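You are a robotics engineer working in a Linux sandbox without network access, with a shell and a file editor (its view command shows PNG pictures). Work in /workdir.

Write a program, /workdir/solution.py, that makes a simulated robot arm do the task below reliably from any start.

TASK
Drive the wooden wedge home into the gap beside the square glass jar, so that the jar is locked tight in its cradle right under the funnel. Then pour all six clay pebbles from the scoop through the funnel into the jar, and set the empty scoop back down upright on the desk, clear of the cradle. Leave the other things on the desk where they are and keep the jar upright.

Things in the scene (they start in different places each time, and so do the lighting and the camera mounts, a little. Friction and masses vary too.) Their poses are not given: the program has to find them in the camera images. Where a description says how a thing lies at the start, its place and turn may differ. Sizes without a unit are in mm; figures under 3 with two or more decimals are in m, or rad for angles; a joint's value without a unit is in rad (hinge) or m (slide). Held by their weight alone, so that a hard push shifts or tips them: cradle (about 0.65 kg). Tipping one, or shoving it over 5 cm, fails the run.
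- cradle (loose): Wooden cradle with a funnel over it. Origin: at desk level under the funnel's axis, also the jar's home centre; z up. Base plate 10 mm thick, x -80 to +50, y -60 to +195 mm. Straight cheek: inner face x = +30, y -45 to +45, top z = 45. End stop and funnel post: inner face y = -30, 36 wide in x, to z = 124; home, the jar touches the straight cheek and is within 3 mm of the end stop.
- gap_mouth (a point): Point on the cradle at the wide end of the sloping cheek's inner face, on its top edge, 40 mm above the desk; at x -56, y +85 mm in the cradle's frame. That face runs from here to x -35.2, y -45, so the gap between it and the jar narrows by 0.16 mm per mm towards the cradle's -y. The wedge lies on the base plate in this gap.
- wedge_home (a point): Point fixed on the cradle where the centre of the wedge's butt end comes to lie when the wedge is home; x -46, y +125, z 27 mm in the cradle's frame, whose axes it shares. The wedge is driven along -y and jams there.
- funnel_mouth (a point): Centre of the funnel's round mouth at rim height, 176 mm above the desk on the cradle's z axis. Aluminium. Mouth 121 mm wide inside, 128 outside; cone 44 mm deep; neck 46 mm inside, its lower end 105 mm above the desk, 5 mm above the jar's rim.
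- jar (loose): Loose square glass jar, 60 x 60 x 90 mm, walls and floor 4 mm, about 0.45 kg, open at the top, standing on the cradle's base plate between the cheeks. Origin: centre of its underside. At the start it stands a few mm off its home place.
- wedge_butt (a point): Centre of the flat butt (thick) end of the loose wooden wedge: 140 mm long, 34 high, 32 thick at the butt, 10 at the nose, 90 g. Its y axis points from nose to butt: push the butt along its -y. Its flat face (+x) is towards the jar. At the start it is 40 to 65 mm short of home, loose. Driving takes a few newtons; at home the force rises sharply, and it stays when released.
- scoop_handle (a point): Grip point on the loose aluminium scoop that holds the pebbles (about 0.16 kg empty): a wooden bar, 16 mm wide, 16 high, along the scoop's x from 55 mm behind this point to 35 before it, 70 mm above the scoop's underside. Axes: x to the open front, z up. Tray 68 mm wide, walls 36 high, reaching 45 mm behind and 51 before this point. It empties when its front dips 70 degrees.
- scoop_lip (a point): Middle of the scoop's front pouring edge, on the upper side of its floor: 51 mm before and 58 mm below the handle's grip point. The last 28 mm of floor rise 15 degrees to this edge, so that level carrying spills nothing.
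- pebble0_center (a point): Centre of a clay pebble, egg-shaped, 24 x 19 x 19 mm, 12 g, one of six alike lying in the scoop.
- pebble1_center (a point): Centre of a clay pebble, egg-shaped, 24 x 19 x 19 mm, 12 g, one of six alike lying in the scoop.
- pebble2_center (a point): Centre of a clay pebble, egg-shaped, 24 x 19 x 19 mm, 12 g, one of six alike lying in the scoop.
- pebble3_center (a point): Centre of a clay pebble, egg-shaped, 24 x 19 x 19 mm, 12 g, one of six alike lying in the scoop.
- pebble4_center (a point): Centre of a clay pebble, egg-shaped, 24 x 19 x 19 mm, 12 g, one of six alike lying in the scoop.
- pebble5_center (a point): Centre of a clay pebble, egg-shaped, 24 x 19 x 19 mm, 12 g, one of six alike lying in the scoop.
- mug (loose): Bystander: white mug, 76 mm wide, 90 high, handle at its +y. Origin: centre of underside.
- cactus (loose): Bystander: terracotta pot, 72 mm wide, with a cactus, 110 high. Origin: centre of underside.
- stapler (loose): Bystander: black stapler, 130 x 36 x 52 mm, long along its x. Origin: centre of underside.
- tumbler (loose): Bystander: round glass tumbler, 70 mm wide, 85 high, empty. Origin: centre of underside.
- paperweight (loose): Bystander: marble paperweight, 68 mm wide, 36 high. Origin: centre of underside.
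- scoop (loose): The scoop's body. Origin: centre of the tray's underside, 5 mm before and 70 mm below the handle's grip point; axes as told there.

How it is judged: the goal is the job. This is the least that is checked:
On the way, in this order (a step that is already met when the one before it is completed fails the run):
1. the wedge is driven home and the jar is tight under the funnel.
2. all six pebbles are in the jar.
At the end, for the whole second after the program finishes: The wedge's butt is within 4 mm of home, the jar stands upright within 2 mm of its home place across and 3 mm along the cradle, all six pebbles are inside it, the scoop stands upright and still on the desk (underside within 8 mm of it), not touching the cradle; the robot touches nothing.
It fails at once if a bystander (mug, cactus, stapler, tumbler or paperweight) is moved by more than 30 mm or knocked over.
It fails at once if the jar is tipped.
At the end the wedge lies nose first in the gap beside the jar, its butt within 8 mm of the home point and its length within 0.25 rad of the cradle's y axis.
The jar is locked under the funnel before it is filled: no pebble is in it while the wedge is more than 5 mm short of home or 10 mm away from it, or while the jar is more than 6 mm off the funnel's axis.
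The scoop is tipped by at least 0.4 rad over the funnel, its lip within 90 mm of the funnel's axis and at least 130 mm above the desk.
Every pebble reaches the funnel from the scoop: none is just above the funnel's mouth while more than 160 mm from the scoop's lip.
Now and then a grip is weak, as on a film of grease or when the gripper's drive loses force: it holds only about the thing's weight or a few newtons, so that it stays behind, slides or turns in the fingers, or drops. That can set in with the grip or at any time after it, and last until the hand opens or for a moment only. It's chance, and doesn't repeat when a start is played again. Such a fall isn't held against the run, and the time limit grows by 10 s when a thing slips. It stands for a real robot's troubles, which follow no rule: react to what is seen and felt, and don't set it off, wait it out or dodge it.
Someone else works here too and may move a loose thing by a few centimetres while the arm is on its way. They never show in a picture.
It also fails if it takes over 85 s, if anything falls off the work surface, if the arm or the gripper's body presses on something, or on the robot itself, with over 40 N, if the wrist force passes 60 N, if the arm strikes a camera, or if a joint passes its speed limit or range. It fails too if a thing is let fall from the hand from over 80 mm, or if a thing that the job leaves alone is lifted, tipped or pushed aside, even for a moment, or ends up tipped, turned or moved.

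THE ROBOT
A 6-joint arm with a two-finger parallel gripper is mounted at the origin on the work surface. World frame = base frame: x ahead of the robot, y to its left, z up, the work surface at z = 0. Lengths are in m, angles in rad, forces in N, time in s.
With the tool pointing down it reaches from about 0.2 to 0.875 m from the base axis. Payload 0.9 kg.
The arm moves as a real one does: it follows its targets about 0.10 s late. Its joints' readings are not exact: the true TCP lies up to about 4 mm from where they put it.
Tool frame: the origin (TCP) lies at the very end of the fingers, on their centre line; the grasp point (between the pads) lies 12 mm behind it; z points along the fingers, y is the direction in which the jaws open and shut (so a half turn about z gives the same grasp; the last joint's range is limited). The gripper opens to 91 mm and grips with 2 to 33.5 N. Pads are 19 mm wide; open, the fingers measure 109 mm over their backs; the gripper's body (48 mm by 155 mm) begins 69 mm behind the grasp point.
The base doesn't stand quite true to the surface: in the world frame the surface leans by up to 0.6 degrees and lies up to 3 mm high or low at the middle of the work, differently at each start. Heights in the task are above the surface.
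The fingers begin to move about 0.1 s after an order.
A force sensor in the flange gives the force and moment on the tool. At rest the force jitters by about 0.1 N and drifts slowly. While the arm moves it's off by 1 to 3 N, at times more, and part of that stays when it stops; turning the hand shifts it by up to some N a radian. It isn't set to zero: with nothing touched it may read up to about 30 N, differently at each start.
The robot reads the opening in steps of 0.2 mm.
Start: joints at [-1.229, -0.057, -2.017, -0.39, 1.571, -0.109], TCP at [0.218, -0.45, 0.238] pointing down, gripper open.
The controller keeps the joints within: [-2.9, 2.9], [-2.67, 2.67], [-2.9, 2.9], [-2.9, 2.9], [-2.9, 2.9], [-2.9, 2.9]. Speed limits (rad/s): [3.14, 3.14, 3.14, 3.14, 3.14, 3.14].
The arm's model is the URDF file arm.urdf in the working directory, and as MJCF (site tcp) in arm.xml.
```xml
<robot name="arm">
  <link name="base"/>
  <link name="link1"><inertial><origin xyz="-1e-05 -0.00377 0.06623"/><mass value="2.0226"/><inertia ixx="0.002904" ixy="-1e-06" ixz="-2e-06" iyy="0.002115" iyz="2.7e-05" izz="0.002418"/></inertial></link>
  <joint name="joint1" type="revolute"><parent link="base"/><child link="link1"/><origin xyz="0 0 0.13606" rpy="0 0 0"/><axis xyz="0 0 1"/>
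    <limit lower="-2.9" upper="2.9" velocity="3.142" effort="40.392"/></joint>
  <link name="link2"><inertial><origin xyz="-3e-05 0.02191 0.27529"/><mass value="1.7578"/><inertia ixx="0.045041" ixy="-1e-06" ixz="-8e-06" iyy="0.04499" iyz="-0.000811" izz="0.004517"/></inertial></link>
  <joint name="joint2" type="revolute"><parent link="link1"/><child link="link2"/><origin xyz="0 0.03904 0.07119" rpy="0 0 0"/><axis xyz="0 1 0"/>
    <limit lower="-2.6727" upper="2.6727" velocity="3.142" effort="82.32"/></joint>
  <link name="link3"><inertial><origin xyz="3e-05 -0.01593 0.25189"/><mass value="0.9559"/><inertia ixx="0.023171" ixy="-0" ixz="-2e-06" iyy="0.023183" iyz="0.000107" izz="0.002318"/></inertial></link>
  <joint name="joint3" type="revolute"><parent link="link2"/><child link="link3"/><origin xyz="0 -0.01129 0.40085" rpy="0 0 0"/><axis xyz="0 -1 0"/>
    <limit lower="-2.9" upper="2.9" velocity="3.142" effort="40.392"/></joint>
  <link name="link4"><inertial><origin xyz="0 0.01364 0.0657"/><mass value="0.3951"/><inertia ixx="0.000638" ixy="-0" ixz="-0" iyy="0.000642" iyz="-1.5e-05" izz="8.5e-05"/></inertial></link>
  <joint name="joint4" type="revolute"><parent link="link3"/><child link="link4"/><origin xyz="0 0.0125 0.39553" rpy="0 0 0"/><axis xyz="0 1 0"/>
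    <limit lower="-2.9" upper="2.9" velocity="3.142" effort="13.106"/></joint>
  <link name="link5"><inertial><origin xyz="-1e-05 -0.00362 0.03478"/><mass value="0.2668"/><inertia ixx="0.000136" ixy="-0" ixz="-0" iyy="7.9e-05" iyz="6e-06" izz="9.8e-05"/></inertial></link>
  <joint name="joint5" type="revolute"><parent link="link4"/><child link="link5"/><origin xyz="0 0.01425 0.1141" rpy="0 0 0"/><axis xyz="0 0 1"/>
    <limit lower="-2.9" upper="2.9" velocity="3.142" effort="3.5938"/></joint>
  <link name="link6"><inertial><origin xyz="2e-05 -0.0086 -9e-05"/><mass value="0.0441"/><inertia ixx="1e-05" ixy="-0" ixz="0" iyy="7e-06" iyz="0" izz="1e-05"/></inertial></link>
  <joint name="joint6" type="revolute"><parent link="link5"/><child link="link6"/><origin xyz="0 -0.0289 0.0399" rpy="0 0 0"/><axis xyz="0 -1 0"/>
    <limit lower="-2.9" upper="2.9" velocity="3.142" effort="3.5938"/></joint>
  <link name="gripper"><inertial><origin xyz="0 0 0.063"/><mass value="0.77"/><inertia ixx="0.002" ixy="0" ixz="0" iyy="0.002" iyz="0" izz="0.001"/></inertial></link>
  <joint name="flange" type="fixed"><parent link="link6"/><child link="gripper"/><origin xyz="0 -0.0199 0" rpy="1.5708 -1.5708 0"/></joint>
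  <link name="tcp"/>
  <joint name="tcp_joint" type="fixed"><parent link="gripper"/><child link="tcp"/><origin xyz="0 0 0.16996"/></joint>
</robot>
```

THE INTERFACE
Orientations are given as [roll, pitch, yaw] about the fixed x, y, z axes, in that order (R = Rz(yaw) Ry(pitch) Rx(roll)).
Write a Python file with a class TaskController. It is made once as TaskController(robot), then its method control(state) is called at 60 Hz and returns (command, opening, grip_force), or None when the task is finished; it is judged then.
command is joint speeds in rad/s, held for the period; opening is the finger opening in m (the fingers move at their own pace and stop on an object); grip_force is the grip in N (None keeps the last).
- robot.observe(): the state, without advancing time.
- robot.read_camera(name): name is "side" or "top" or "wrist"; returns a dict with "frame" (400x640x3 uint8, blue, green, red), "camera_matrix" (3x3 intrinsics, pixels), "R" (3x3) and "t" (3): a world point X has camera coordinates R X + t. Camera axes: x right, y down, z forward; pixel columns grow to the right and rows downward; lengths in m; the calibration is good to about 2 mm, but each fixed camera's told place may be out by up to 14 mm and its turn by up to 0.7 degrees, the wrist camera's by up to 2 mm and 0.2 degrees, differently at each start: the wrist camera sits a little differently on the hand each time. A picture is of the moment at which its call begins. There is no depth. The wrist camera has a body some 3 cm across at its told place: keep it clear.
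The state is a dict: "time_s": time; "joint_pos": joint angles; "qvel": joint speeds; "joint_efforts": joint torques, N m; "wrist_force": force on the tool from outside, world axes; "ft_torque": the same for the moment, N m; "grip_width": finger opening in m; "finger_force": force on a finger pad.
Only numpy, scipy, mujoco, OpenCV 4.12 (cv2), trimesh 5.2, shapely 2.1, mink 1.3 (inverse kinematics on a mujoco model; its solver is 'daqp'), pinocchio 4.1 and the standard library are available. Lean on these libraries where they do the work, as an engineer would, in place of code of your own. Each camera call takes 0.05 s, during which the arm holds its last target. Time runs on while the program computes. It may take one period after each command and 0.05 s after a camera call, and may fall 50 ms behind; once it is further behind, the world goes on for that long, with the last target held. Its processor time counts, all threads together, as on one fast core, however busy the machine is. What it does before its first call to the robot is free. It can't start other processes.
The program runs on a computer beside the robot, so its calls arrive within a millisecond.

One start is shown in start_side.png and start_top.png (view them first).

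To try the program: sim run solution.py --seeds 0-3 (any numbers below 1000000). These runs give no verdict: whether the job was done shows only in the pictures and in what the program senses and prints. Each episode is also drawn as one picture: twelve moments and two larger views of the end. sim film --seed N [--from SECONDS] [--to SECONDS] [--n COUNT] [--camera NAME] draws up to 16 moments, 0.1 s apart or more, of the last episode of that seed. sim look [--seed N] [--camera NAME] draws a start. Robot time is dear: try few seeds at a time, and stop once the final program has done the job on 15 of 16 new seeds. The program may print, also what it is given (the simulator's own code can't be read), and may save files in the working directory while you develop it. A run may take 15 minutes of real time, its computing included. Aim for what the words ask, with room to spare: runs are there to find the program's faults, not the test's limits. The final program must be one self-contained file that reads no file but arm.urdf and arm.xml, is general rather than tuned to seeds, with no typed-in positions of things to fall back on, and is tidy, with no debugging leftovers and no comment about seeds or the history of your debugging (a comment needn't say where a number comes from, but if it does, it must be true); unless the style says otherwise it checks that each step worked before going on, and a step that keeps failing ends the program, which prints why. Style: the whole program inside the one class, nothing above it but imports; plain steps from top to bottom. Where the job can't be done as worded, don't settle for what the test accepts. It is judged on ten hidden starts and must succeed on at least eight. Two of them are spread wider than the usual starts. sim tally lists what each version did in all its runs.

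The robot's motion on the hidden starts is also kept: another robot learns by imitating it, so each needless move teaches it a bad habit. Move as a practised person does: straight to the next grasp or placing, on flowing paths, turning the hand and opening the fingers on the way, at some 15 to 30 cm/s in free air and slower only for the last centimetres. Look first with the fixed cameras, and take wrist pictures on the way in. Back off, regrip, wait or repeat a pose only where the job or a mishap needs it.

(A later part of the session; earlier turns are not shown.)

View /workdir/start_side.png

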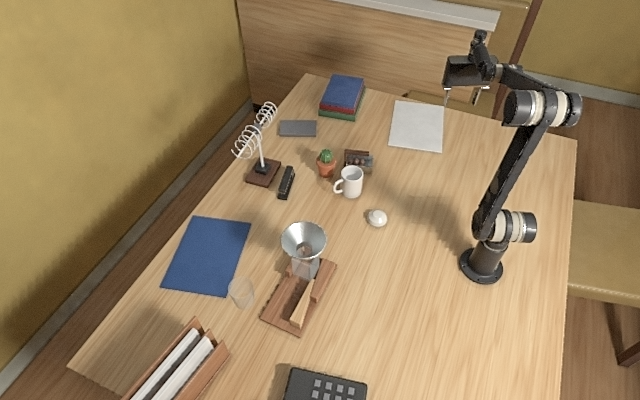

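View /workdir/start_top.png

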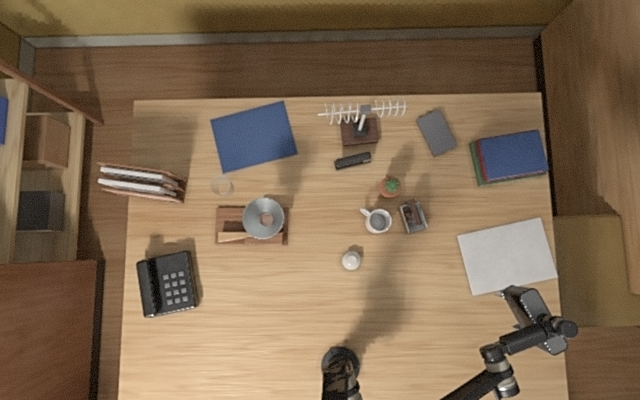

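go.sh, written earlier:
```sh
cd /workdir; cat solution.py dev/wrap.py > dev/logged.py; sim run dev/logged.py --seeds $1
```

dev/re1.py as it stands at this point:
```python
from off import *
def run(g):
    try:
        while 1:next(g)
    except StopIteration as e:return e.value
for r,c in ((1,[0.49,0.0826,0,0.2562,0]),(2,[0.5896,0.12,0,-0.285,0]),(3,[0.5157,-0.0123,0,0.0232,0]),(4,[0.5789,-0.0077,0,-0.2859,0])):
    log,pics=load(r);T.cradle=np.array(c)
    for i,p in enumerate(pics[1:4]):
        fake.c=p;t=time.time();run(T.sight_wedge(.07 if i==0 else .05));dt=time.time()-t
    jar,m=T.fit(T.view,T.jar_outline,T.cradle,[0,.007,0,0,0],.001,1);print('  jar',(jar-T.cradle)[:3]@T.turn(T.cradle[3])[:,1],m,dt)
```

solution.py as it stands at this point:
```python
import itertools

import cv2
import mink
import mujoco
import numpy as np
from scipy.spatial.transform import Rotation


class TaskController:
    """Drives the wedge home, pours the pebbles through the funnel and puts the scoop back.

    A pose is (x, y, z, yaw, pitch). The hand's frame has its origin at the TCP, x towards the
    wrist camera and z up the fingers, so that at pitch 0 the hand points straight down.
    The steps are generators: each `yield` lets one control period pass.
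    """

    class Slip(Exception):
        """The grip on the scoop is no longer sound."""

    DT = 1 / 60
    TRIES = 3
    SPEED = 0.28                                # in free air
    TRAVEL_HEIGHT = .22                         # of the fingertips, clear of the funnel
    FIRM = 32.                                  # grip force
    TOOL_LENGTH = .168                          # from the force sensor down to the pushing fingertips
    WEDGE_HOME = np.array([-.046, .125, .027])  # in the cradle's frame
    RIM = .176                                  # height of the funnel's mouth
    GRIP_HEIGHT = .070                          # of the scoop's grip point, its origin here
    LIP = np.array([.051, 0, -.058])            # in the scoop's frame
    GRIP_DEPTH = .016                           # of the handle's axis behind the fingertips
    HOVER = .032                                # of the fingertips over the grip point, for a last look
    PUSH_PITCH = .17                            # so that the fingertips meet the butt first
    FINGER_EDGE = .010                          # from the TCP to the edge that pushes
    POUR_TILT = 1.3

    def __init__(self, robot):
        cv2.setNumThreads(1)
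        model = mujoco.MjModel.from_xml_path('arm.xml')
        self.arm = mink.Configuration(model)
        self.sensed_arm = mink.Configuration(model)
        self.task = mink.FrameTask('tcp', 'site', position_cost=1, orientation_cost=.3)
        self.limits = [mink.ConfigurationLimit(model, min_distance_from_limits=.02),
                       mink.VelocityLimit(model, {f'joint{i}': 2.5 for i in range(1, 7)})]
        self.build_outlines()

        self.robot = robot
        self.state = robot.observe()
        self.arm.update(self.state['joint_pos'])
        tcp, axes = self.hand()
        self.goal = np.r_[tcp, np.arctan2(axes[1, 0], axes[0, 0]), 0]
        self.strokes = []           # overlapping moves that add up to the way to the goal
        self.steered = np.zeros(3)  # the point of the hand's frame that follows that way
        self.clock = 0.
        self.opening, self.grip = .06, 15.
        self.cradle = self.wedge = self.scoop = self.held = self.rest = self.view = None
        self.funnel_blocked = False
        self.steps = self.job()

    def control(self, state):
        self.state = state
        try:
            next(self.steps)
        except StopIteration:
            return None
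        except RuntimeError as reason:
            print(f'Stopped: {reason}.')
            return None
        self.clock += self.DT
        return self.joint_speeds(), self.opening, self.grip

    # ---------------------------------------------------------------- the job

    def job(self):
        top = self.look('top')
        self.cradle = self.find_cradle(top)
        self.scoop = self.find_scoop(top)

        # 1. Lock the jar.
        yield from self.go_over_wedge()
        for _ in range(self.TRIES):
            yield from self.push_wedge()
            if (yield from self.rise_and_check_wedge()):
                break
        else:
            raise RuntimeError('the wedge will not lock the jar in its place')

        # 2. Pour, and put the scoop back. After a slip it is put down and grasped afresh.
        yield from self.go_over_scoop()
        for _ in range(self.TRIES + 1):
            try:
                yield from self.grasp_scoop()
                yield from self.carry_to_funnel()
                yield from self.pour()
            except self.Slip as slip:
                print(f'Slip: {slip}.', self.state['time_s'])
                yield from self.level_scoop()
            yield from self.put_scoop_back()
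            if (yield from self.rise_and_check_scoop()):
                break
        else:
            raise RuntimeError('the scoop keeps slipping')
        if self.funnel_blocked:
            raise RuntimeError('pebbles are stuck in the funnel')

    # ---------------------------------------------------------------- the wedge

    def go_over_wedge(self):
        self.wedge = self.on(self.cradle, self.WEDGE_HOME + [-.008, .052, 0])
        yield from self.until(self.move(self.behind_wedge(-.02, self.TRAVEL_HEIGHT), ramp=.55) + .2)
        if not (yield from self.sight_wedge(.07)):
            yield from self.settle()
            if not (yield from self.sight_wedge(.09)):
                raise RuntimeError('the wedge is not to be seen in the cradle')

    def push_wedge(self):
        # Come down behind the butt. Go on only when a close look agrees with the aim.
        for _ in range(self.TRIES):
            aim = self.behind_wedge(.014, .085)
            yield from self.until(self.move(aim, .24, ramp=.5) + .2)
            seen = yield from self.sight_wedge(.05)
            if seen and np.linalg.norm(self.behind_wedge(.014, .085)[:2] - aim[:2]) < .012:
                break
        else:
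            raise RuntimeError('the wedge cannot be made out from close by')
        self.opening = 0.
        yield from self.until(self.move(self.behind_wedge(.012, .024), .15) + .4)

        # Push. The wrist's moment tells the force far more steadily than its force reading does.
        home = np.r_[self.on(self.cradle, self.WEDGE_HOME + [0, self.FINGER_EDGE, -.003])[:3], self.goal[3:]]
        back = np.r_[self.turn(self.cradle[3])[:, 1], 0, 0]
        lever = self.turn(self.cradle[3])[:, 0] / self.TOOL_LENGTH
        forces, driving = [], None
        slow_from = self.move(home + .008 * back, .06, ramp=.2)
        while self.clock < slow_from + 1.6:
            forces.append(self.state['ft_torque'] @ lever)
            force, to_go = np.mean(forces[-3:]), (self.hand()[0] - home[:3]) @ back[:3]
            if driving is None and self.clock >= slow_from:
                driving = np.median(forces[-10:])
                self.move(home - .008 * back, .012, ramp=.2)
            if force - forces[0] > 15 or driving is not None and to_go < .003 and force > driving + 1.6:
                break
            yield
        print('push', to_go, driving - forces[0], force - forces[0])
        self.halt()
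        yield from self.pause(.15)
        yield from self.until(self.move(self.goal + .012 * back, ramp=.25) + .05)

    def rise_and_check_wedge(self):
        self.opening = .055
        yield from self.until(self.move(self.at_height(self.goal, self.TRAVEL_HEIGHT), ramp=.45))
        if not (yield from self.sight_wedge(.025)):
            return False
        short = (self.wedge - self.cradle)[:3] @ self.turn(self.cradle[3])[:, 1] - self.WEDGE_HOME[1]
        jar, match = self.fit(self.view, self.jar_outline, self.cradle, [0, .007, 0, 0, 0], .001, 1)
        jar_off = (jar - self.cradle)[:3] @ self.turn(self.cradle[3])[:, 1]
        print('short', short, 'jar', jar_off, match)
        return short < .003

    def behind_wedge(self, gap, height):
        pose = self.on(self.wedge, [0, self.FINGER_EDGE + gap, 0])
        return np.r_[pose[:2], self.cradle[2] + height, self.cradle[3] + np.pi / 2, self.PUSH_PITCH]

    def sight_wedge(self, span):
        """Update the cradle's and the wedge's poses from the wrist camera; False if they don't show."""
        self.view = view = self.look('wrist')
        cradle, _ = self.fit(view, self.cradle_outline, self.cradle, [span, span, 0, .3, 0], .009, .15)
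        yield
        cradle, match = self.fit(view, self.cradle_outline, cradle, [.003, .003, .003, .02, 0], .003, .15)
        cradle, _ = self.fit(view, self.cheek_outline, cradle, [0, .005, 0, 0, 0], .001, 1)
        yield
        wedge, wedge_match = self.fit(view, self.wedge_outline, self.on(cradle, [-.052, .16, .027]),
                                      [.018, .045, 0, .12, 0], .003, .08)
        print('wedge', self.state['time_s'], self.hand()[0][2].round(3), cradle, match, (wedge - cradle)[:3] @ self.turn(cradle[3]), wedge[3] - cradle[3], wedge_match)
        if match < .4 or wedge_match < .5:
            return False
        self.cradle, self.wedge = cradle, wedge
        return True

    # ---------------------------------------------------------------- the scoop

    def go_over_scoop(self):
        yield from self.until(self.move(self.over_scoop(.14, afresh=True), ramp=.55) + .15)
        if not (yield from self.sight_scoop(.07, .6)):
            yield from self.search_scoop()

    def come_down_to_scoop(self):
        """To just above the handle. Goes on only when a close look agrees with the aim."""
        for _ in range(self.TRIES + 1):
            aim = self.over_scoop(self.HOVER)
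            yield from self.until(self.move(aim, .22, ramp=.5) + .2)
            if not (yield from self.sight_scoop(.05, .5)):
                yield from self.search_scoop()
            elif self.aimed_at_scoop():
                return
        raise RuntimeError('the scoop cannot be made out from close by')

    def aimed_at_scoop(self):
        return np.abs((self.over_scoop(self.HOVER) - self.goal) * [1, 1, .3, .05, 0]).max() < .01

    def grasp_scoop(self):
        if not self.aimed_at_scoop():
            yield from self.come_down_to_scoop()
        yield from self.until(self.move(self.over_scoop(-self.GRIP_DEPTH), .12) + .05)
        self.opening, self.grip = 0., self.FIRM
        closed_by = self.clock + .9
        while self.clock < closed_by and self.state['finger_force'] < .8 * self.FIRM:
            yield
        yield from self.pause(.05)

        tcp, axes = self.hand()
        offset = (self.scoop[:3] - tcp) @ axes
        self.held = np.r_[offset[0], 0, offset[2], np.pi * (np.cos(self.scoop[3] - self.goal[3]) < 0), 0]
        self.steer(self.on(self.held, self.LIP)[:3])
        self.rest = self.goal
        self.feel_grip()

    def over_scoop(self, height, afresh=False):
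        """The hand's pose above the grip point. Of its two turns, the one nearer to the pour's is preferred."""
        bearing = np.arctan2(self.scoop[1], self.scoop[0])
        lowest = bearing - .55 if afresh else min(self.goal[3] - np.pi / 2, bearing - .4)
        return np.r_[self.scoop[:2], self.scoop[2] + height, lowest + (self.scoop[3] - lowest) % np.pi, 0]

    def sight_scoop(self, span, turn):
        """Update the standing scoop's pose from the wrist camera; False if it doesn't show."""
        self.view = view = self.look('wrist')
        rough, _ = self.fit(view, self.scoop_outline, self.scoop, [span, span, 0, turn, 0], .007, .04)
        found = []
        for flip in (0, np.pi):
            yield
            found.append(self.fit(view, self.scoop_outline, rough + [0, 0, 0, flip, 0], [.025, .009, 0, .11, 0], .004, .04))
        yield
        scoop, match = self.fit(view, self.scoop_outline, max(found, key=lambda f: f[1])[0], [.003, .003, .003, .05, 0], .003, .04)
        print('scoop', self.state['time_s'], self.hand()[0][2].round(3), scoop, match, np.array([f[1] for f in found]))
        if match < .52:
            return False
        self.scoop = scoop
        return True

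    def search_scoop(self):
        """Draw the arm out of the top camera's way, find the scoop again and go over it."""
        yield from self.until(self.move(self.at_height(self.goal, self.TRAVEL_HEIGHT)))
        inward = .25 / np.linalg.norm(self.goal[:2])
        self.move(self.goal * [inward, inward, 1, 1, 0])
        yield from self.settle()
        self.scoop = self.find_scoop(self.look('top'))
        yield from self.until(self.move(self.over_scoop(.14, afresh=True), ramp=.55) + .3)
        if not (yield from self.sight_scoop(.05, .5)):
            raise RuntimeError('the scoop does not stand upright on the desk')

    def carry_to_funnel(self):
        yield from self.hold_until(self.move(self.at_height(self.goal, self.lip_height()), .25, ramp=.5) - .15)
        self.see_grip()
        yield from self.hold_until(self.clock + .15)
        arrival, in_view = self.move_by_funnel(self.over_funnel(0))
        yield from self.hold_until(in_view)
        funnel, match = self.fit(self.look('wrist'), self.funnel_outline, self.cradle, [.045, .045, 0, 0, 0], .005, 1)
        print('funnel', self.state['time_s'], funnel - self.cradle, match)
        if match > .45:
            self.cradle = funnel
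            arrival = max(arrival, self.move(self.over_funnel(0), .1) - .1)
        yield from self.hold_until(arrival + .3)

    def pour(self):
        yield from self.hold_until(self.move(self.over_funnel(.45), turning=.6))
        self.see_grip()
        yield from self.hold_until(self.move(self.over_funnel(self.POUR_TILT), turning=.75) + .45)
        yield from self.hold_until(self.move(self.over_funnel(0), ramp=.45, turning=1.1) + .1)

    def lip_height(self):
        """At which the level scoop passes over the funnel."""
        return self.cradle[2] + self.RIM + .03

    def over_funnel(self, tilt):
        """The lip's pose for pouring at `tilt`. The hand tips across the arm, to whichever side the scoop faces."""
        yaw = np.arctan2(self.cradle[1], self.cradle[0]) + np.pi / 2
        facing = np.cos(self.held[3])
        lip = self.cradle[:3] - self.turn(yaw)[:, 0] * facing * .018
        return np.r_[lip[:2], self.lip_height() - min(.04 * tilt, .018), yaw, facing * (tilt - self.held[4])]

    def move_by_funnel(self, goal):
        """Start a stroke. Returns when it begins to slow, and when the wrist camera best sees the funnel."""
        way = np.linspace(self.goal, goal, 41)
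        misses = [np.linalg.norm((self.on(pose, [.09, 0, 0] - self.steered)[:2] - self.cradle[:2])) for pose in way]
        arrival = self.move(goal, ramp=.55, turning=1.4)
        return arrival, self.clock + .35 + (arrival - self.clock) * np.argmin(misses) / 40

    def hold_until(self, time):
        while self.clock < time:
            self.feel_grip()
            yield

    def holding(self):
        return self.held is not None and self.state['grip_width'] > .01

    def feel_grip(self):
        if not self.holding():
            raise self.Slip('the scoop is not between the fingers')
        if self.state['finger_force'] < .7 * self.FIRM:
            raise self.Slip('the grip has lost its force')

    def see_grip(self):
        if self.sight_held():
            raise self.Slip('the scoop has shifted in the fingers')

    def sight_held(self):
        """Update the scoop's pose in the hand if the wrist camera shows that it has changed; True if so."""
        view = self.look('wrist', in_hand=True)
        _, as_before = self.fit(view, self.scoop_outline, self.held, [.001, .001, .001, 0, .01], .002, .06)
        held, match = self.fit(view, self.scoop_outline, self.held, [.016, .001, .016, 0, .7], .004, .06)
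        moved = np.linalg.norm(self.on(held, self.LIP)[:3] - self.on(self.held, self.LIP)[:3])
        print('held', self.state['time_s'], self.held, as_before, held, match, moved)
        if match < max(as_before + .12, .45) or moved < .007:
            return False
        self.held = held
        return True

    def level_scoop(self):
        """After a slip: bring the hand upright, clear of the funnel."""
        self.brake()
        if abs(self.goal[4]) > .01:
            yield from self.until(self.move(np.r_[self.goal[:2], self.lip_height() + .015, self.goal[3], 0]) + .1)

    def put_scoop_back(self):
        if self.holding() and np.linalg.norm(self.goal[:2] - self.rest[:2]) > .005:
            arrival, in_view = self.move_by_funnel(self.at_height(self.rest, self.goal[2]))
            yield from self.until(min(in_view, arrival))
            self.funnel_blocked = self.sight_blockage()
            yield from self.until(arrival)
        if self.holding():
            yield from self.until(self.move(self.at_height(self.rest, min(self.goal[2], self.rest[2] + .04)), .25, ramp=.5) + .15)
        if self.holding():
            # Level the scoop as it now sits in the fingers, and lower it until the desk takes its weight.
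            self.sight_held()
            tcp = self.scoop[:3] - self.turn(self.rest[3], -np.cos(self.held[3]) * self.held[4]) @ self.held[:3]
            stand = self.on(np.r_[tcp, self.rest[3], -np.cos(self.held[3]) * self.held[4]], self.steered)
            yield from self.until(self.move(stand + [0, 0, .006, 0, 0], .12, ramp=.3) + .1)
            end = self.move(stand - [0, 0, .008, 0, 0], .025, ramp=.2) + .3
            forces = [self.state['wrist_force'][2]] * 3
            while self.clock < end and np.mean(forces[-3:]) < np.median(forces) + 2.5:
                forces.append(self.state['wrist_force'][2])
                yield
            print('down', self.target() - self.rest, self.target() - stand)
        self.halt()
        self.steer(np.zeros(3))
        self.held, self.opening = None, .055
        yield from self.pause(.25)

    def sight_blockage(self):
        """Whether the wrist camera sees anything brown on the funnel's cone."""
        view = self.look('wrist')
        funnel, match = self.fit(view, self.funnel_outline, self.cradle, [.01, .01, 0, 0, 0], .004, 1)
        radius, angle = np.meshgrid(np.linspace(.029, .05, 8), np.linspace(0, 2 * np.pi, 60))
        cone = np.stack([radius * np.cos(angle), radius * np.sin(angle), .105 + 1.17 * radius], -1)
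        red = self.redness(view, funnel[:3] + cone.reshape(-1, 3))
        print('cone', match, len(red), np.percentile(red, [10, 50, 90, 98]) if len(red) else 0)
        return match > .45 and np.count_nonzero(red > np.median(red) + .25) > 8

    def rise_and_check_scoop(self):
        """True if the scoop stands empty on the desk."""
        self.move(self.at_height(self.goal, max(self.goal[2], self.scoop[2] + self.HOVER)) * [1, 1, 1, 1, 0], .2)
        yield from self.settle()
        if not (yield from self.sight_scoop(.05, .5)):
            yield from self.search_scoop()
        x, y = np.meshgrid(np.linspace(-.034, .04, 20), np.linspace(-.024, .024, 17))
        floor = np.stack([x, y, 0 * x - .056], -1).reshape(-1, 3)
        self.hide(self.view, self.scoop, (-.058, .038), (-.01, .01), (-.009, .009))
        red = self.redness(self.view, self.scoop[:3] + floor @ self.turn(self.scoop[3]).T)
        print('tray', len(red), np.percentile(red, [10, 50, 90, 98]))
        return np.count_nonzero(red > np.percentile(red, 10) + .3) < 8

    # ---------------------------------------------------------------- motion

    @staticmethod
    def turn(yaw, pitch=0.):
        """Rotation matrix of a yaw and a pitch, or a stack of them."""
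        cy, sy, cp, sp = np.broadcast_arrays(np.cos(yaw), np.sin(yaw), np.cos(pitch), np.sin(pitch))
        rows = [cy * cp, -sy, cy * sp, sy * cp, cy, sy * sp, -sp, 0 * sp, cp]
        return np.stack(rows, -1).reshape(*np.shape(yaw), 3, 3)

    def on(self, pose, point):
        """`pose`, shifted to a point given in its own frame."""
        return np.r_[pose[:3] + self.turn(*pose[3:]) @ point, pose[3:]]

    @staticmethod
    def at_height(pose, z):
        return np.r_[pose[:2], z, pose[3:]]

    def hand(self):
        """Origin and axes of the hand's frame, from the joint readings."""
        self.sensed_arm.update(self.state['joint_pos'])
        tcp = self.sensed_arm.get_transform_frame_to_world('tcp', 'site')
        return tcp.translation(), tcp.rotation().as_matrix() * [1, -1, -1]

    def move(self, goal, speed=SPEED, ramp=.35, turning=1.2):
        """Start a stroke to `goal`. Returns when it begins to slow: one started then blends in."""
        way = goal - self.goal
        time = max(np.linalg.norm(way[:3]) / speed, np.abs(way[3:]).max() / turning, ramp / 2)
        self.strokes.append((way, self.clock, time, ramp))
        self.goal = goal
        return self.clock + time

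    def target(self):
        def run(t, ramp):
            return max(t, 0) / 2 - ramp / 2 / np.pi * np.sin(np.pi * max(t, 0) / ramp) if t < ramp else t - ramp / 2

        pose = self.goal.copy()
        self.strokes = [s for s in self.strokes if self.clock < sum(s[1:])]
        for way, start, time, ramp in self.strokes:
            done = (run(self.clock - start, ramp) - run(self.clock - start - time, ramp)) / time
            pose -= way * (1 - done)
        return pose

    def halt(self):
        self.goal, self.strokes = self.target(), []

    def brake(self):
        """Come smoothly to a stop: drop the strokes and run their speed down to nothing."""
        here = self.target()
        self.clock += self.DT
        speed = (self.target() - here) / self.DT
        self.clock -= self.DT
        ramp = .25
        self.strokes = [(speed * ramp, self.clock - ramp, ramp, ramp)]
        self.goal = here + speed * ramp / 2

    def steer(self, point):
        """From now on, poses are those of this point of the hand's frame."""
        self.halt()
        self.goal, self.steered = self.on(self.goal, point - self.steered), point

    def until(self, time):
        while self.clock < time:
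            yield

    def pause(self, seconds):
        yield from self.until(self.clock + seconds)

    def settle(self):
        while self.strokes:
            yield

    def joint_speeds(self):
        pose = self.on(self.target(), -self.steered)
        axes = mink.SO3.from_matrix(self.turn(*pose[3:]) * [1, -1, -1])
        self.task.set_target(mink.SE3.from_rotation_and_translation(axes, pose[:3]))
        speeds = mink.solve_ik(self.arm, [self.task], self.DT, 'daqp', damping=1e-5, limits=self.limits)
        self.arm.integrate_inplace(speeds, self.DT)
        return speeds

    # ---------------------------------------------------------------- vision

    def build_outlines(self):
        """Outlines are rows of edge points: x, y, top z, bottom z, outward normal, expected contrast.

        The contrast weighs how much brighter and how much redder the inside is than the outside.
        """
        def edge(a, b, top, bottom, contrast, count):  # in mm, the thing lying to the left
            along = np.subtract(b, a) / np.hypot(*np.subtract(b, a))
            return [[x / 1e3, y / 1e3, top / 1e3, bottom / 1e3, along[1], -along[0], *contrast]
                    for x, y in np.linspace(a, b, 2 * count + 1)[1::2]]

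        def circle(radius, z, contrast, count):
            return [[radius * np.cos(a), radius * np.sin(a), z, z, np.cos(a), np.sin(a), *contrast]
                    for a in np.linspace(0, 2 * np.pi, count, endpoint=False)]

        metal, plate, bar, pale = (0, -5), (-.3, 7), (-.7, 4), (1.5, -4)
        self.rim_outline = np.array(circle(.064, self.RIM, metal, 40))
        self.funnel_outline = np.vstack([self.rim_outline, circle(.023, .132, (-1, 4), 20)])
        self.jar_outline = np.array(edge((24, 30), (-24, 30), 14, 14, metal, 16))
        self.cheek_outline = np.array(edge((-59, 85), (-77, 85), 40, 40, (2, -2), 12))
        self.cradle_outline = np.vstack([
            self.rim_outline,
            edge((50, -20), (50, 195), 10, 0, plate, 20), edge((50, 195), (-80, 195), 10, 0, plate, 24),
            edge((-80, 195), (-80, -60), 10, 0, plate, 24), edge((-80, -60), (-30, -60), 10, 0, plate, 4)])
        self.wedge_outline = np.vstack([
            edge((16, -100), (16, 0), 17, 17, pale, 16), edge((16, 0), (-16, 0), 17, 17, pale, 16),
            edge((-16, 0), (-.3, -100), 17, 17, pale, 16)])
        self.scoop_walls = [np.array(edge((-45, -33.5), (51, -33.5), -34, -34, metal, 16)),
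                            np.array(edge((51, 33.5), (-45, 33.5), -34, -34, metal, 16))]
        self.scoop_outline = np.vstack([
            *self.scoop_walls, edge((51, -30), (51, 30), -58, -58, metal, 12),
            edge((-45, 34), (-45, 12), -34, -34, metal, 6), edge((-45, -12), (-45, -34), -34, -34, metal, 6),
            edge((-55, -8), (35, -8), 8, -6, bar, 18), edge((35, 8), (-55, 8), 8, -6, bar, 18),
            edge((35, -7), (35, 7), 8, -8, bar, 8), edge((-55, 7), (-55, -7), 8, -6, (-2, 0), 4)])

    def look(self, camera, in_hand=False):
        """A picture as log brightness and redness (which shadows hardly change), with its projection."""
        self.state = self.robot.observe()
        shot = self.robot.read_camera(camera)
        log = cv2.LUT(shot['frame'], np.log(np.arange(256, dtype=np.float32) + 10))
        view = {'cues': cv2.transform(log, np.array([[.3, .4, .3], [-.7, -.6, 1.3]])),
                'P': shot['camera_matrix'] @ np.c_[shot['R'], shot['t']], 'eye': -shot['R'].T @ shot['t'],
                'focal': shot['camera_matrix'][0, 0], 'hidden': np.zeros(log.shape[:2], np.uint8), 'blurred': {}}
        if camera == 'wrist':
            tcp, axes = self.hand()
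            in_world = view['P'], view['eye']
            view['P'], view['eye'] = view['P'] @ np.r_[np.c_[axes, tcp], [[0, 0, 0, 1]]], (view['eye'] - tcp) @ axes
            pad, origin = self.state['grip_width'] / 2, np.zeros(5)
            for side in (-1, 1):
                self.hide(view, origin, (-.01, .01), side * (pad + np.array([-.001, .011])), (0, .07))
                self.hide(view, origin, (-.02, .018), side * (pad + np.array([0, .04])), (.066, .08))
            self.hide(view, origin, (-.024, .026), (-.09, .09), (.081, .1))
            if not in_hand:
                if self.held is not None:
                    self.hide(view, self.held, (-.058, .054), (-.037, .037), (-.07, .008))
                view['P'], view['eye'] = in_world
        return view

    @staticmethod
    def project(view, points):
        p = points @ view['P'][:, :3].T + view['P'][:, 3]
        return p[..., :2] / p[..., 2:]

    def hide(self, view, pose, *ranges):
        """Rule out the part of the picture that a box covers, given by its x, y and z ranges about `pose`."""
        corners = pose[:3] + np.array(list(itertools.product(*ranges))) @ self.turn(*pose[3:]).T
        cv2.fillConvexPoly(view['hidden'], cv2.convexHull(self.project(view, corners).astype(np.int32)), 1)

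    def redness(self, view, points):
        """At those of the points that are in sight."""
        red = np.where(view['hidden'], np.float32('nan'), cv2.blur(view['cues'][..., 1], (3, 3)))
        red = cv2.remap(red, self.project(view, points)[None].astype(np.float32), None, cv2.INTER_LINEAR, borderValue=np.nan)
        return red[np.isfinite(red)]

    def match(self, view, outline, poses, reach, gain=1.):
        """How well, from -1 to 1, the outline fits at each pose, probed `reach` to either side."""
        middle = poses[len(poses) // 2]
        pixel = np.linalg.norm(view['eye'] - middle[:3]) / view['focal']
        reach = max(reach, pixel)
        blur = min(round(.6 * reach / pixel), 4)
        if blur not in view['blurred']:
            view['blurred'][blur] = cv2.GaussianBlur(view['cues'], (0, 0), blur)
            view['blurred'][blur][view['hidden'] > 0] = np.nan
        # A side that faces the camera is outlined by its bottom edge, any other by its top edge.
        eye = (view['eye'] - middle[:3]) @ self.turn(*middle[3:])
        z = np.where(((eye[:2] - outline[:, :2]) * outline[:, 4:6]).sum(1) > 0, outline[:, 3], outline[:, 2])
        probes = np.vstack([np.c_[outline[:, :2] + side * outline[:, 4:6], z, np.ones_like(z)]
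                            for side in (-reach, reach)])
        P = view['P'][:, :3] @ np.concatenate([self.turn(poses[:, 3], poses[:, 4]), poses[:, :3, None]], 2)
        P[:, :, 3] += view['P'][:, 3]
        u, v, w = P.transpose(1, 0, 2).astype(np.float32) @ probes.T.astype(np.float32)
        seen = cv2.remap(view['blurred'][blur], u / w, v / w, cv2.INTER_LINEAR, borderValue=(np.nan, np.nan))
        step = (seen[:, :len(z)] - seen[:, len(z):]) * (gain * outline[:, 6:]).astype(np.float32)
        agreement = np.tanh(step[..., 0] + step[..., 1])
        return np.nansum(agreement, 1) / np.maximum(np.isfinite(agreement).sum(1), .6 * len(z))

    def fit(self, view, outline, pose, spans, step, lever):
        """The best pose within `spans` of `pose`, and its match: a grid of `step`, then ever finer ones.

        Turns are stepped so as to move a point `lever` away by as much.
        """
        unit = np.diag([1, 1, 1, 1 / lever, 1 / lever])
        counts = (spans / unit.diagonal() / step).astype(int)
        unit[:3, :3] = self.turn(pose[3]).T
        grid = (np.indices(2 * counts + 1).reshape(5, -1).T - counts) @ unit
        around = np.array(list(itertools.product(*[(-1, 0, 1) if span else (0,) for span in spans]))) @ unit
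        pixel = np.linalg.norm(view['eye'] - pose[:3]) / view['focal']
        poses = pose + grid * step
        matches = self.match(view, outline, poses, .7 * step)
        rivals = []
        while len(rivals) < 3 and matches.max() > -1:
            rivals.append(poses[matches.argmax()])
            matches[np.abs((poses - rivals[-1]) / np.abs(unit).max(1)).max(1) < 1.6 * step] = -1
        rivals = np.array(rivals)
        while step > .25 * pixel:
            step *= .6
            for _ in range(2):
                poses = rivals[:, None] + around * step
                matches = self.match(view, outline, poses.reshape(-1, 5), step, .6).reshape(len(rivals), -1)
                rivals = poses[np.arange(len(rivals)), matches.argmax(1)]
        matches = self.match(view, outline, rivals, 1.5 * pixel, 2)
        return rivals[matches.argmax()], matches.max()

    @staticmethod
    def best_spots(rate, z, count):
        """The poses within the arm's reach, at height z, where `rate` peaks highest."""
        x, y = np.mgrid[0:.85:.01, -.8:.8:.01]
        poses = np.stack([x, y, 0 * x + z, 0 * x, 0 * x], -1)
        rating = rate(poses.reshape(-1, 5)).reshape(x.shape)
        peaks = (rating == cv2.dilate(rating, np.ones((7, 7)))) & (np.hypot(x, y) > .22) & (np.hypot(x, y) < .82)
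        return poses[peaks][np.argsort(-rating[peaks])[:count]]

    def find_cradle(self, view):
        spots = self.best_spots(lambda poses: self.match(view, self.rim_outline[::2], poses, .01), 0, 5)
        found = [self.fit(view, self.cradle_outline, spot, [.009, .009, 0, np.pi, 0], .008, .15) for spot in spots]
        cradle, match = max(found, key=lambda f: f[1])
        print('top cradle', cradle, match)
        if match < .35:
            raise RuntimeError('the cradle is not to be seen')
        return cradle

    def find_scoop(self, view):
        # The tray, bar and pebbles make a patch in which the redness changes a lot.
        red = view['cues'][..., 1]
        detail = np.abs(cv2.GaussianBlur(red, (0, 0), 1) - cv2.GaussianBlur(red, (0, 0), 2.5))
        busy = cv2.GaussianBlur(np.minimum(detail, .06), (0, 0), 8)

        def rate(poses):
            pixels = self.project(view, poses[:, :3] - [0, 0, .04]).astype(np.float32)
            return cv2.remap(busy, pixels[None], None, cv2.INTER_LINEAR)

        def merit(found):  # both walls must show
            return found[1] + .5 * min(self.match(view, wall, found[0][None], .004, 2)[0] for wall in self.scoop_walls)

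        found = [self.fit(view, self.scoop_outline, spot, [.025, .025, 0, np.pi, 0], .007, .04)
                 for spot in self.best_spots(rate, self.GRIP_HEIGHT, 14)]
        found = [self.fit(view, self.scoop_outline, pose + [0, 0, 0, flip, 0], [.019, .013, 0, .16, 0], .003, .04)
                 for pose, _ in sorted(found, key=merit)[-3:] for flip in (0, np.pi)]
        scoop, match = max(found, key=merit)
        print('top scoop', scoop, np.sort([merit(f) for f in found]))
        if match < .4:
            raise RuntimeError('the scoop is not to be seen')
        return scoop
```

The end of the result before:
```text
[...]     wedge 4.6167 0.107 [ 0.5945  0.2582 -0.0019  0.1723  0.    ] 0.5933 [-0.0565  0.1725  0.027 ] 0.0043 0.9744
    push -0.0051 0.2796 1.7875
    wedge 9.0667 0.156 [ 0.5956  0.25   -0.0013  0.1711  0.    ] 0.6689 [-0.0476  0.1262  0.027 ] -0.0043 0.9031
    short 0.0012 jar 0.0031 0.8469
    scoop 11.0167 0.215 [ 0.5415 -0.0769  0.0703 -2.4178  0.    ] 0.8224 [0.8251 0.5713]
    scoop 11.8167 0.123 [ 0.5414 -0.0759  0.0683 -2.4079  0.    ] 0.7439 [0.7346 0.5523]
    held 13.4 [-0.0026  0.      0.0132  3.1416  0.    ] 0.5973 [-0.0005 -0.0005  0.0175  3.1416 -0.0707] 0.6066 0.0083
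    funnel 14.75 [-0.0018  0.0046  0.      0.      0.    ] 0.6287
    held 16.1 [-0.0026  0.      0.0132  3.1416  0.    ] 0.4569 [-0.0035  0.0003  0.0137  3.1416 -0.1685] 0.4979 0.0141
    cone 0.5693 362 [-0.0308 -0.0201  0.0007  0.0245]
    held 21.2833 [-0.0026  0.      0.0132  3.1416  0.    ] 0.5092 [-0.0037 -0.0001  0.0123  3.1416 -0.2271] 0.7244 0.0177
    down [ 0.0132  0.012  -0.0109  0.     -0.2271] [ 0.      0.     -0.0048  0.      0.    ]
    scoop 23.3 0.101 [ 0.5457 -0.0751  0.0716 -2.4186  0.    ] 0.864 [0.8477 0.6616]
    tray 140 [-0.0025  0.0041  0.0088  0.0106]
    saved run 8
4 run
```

```bash
cd /workdir; cat > dev/ed.py <<'E'
class Ed:
    def __init__(s): s.s=open('/workdir/solution.py').read()
    def rep(s,a,b):
        assert a in s.s,a
        s.s=s.s.replace(a,b)
    def between(s,a,b,new):
        i=s.s.index(a);j=s.s.index(b,i);s.s=s.s[:i]+new+s.s[j:]
    def save(s): open('/workdir/solution.py','w').write(s.s)
E
cd dev; python - <<'E'
from ed import *
e=Ed()
e.between("    def sight_wedge(","        print('wedge'",'''    def sight_wedge(self, span):
        """Update the cradle's and the wedge's poses from the wrist camera; False if they don't show."""
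        self.view = view = self.look('wrist')
        cradle, match = self.fit(view, self.cradle_outline, self.cradle, [span, span, 0, .3, 0], .009, .15)
        yield
        expected = self.on(cradle, self.in_frame(self.cradle, self.wedge))
        wedge, wedge_match = self.fit(view, self.wedge_outline, expected, [.007, .007, 0, .08, 0], .003, .08)
        if wedge_match < .75:
            yield
            wedge, wedge_match = self.fit(view, self.wedge_outline, expected, [.018, .045, 0, .12, 0], .003, .08)
''')
e.rep('''    @staticmethod
    def at_height''','''    def in_frame(self, pose, other):
        """Where `other` lies in the frame of `pose`."""
        return (other[:3] - pose[:3]) @ self.turn(*pose[3:])

    @staticmethod
    def at_height''')
e.between("        short = (self.wedge","        print('short'",'''        # The cheek's top edge is a truer mark along the cradle than the plate's shadowed end.
        self.cradle, _ = self.fit(self.view, self.cheek_outline, self.cradle, [0, .005, 0, 0, 0], .001, 1)
        jar, match = self.fit(self.view, self.jar_outline, self.cradle, [0, .008, 0, 0, 0], .001, 1)
        short = self.in_frame(self.cradle, self.wedge)[1] - self.WEDGE_HOME[1]
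        jar_off = self.in_frame(self.cradle, jar)[1]
''')
e.rep("        self.halt()\n        yield from self.pause(.15)\n","        self.halt()\n        self.wedge = self.on(self.cradle, self.WEDGE_HOME + [0, to_go, 0])\n        yield from self.pause(.15)\n")
e.rep("np.array(edge((24, 30), (-24, 30), 14, 14, metal, 16))","np.vstack([edge((24, 30), (-24, 30), 10, 10, metal, 16),\n                                      edge((24, 26), (-24, 26), 14, 14, metal, 16)])")
e.rep("self.behind_wedge(.012, .024)","self.behind_wedge(.012, .025)");e.rep("self.FINGER_EDGE, -.003]","self.FINGER_EDGE, -.002]")
e.rep("(-.037, .037), (-.07, .008))","(-.037, .037), (-.07, -.032))\n                    self.hide(view, self.held, (-.058, .038), (-.01, .01), (-.07, .009))")
e.rep("self.cradle, [.045, .045, 0, 0, 0], .005, 1)","self.cradle, [.045, .045, .001, 0, 0], .005, 1)")
e.between("    def see_grip(self):","    def level_scoop",'''    def see_grip(self):
        view = self.look('wrist', in_hand=True)
        _, unmoved = self.fit(view, self.scoop_outline, self.held, [.003, .001, .003, 0, .11], .003, .06)
        held, match = self.sight_held(view)
        print('held', self.state['time_s'], unmoved, held - self.held, match)
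        if match > max(unmoved + .12, .45):
            self.held = held
            raise self.Slip('the scoop has shifted in the fingers')

    def sight_held(self, view):
        return self.fit(view, self.scoop_outline, self.held, [.016, .001, .016, 0, .7], .004, .06)

''')
e.rep("            self.sight_held()\n","            held, match = self.sight_held(self.look('wrist', in_hand=True))\n            print('held', self.state['time_s'], held, match)\n            if match > .45:\n                self.held = held\n")
e.save()
s=open('re1.py').read()
s=s.replace("T.cradle=np.array(c)","T.cradle=np.array(c);T.wedge=T.on(T.cradle,T.WEDGE_HOME+[-.008,.052,0])").replace("fake.c=p;","fake.c=p;T.wedge=T.on(T.cradle,T.WEDGE_HOME) if i==2 else T.wedge;")
s=s.replace("    jar,m=","    T.cradle,mm=T.fit(T.view,T.cheek_outline,T.cradle,[0,.005,0,0,0],.001,1);print('  short',T.in_frame(T.cradle,T.wedge)[1]-.125,mm,end='')\n    jar,m=")
s=s.replace("-0.2859,0]))","-0.2859,0]),(7,[.5583,.1845,0,-.163,0]),(6,[.617,.2048,0,.216,0]),(5,[.493,.067,0,-.188,0]),(8,[.5925,.243,0,.125,0]))")
open('re1.py','w').write(s)
E
python re1.py | cut -c1-150; cd ..; sh dev/go.sh 4 "(0.3,2,9,1)" | tail -n +9; sh dev/go.sh 7 "(1.9,2,9,1)" | tail -n +9
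```

```text
wedge 2.7833 0.222 [0.5022 0.0631 0.     0.2726 0.    ] 0.6652801127373418 [-0.0541  0.1772  0.027 ] 0.015333600000000003 0.9649632771809896
wedge 3.65 0.119 [0.5032 0.0639 0.     0.2728 0.    ] 0.6033595403035481 [-0.0541  0.1718  0.027 ] 0.01094400000000001 0.8990187393991571
wedge 7.3333 0.135 [0.5025 0.0638 0.     0.2734 0.    ] 0.6126824447086879 [-0.0454  0.1246  0.027 ] 0.0027672000000000807 0.7751002104386039
  short 0.0005674880000000604 0.9723129272460938  jar 0.0005439999999999603 0.7092489242553711 0.03617072105407715
wedge 3.25 0.224 [ 0.5995  0.1179  0.     -0.2462  0.    ] 0.6236506938934326 [-0.0571  0.1771  0.027 ] 0.003110400000000013 0.9864837328592936
wedge 4.1167 0.123 [ 0.5983  0.1175  0.     -0.2531  0.    ] 0.5971464088984898 [-0.057   0.1769  0.027 ] 0.008529599999999998 0.9736800420851934
wedge 8.3 0.132 [ 0.5976  0.1178  0.     -0.2554  0.    ] 0.6754897321973528 [-0.0482  0.1213  0.027 ] 0.00911999999999999 0.8855900330977007
  short 0.0011359999999999981 0.9808297157287598  jar 0.0005599999999999785 0.7928233608122794 0.03187108039855957
wedge 2.5917 0.223 [ 0.5117 -0.0043  0.      0.0284  0.    ] 0.6422736031668527 [-0.0575  0.1719  0.027 ] 0.032712000000000005 0.9971496264139811
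wedge 3.475 0.119 [ 0.5139 -0.0033  0.      0.0489  0.    ] 0.6252649852207729 [-0.0559  0.1736  0.027 ] 0.013627199999999992 0.9922617132013495
wedge 7.025 0.133 [ 0.5128 -0.0041  0.      0.0485  0.    ] 0.7221674919128418 [-0.0468  0.1258  0.027 ] -0.0021839999999999776 0.9078087184740149
  short -0.000359488000000005 0.9706010023752848  jar 8.000000000000407e-05 0.8309770123711948 0.03212618827819824
wedge 2.8333 0.224 [ 0.5695 -0.0085  0.     -0.252   0.    ] 0.7582203469625334 [-0.0574  0.1804  0.027 ] 0.013627199999999978 0.9909756183624268
wedge 3.7 0.124 [ 0.5682 -0.0097  0.     -0.2569  0.    ] 0.6185263111477807 [-0.0569  0.1806  0.027 ] 0.011354399999999987 0.990664308721369
wedge 7.5833 0.136 [ 0.5692 -0.0094  0.     -0.2535  0.    ] 0.7384806587582542 [-0.0477  0.1224  0.027 ] -0.0005160000000000164 0.8981951837954314
  short 5.11999999980306e-07 0.9936586221059164  jar 0.000383999999999997 0.8269828673331968 0.032448768615722656
wedge 3.5 0.224 [ 0.5602  0.188   0.     -0.1347  0.    ] 0.7428387641906739 [-0.0569  0.1902  0.027 ] 0.0055008 0.971527894337972
wedge 4.3833 0.123 [ 0.5587  0.1867  0.     -0.1322  0.    ] 0.5753024419148762 [-0.0551  0.1891  0.027 ] 0.0013223999999999736 0.9436245831576261
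wedge 8.3333 0.134 [ 0.5595  0.1853  0.     -0.1244  0.    ] 0.6628374258677164 [-0.0472  0.1249  0.027 ] 0.0015936000000000006 0.8951840608016305
  short -0.0006999680000000091 0.8444718519846598  jar -0.0002239999999999811 0.7265261373212261 0.030153274536132812
wedge 3.4667 0.223 [0.6274 0.2086 0.     0.2562 0.    ] 0.6705317864051232 [-0.0566  0.1774  0.027 ] -0.005915999999999977 0.9907028675079346
wedge 4.3333 0.123 [0.6256 0.2045 0.     0.2428 0.    ] 0.5591361295609247 [-0.056   0.1775  0.027 ] 0.008469600000000022 0.9585450490315756
wedge 8.2 0.136 [0.6269 0.1999 0.     0.2501 0.    ] 0.5990318457285563 [-0.0465  0.1222  0.027 ] 0.007406399999999924 0.9213390350341797
  short 0.001600832000000052 0.9979214668273926  jar 0.0017599999999999983 0.8007783889770508 0.031723737716674805
wedge 3.0 0.223 [ 0.4935  0.071   0.     -0.1691  0.    ] 0.6073653697967529 [-0.0577  0.1742  0.027 ] 0.008316000000000018 0.9939964612325033
wedge 3.85 0.128 [ 0.4916  0.0661  0.     -0.1756  0.    ] 0.46485038030715214 [-0.0575  0.1783  0.027 ] 0.014222400000000024 0.9879946501358695
wedge 7.9833 0.136 [ 0.4951  0.0703  0.     -0.1569  0.    ] 0.5526341710771833 [-0.049   0.1209  0.027 ] -0.0114456 0.962296195652174
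  short 0.0004999680000000173 0.8726927439371744  jar 7.99999999999703e-05 0.8139607001995218 0.03428936004638672
wedge 3.65 0.223 [0.5972 0.2559 0.     0.1801 0.    ] 0.6254145775312259 [-0.0569  0.177   0.027 ] -0.005443199999999981 0.9906648000081381
wedge 4.5333 0.121 [0.5955 0.252  0.     0.1717 0.    ] 0.5800929523649669 [-0.0566  0.1797  0.027 ] 0.004104000000000024 0.9770144549283114
wedge 8.9833 0.135 [0.5943 0.2546 0.     0.1713 0.    ] 0.659973280770438 [-0.0471  0.122   0.027 ] -0.0011400000000000299 0.8724909243376359
  short 0.0008560000000000234 0.9937067031860352  jar 8.000000000006547e-05 0.7821964140861265 0.029877424240112305
    wedge 8.4333 0.151 [ 0.598   0.1176  0.     -0.2524  0.    ] 0.6706 [-0.0483  0.122   0.027 ] 0.0014 0.872
    short 0.0017 jar 0.0004 0.8031
    scoop 10.05 0.215 [ 0.5463 -0.1161  0.0756  2.3251  0.    ] 0.7297 [0.6879 0.4478]
    scoop 10.8333 0.128 [ 0.5472 -0.1165  0.0738  2.3289  0.    ] 0.7031 [0.684  0.4448]
    held 12.4 0.6708 [-0.0014 -0.0011 -0.0008  0.     -0.0502] 0.6717
    funnel 13.6 [-0.0001  0.0036 -0.0014  0.      0.    ] 0.6679
    held 14.7833 0.4341 [-0.0029 -0.0012  0.0009  0.     -0.3953] 0.5141
    cone 0.5016 354 [0.0611 0.0743 0.1449 0.1722]
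    held 19.2333 [-0.0017 -0.0003  0.004   0.     -0.0899] 0.7854
    down [ 0.0017 -0.0023 -0.0003  0.      0.0899] [ 0.      0.     -0.0076  0.      0.    ]
    scoop 21.2333 0.107 [ 0.55   -0.1155  0.0726  2.3323  0.    ] 0.858 [0.841 0.595]
    tray 171 [0.061  0.0696 0.0816 0.0937]
    saved run 9
1 run
    wedge 7.8 0.151 [ 0.4956  0.0699  0.     -0.1565  0.    ] 0.5316 [-0.0491  0.1211  0.027 ] -0.0128 0.9525
    short 0.0006 jar 0.0001 0.8069
    scoop 9.6 0.214 [ 0.4899 -0.2131  0.0682 -2.2354  0.    ] 0.7527 [0.7215 0.5239]
    scoop 10.4 0.122 [ 0.4903 -0.2125  0.0682 -2.2189  0.    ] 0.7348 [0.7316 0.5083]
    held 11.9833 0.6049 [ 0.0053 -0.0004  0.0059  0.     -0.1495] 0.6117
    funnel 13.2 [-0.0043  0.0021  0.0002  0.      0.    ] 0.9117
    held 14.5 0.4738 [ 0.0078 -0.0011  0.0004  0.     -0.4513] 0.5167
    cone 0.9349 328 [0.0036 0.015  0.0264 0.0348]
    held 19.4833 [ 0.0046  0.0008  0.0012  3.1416 -0.2405] 0.518
    down [ 0.0054  0.0059  0.0058  0.     -0.2405] [0.     0.     0.0027 0.     0.    ]
    scoop 21.0667 0.101 [ 0.4859 -0.2288  0.0712 -2.2212  0.    ] 0.6554 [0.6761 0.5319]
    tray 140 [0.0261 0.3041 0.4487 0.5761]
    scoop 21.6333 0.105 [ 0.4865 -0.2299  0.0662 -2.2288  0.    ] 0.6491 [0.492  0.4859]
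    held 23.2833 0.6566 [ 0.002   0.0003  0.0049  0.     -0.0471] 0.6474
    funnel 24.5833 [-0. -0.  0.  0.  0.] 0.9199
    held 25.9 0.6268 [ 0.0053 -0.0007  0.004   0.     -0.1534] 0.5955
    cone 0.9404 326 [0.0042 0.0158 0.0297 0.0364]
    held 30.9667 [ 0.0034  0.0001  0.0179  3.1416 -0.1194] 0.8068
    down [ 0.0028  0.0035 -0.0081  0.     -0.1194] [ 0.      0.     -0.0002  0.      0.    ]
    scoop 32.8167 0.1 [ 0.4896 -0.2329  0.0714 -2.2332  0.    ] 0.6896 [0.6805 0.5987]
    tray 140 [0.0188 0.0264 0.034  0.0359]
    saved run 10
1 run
```

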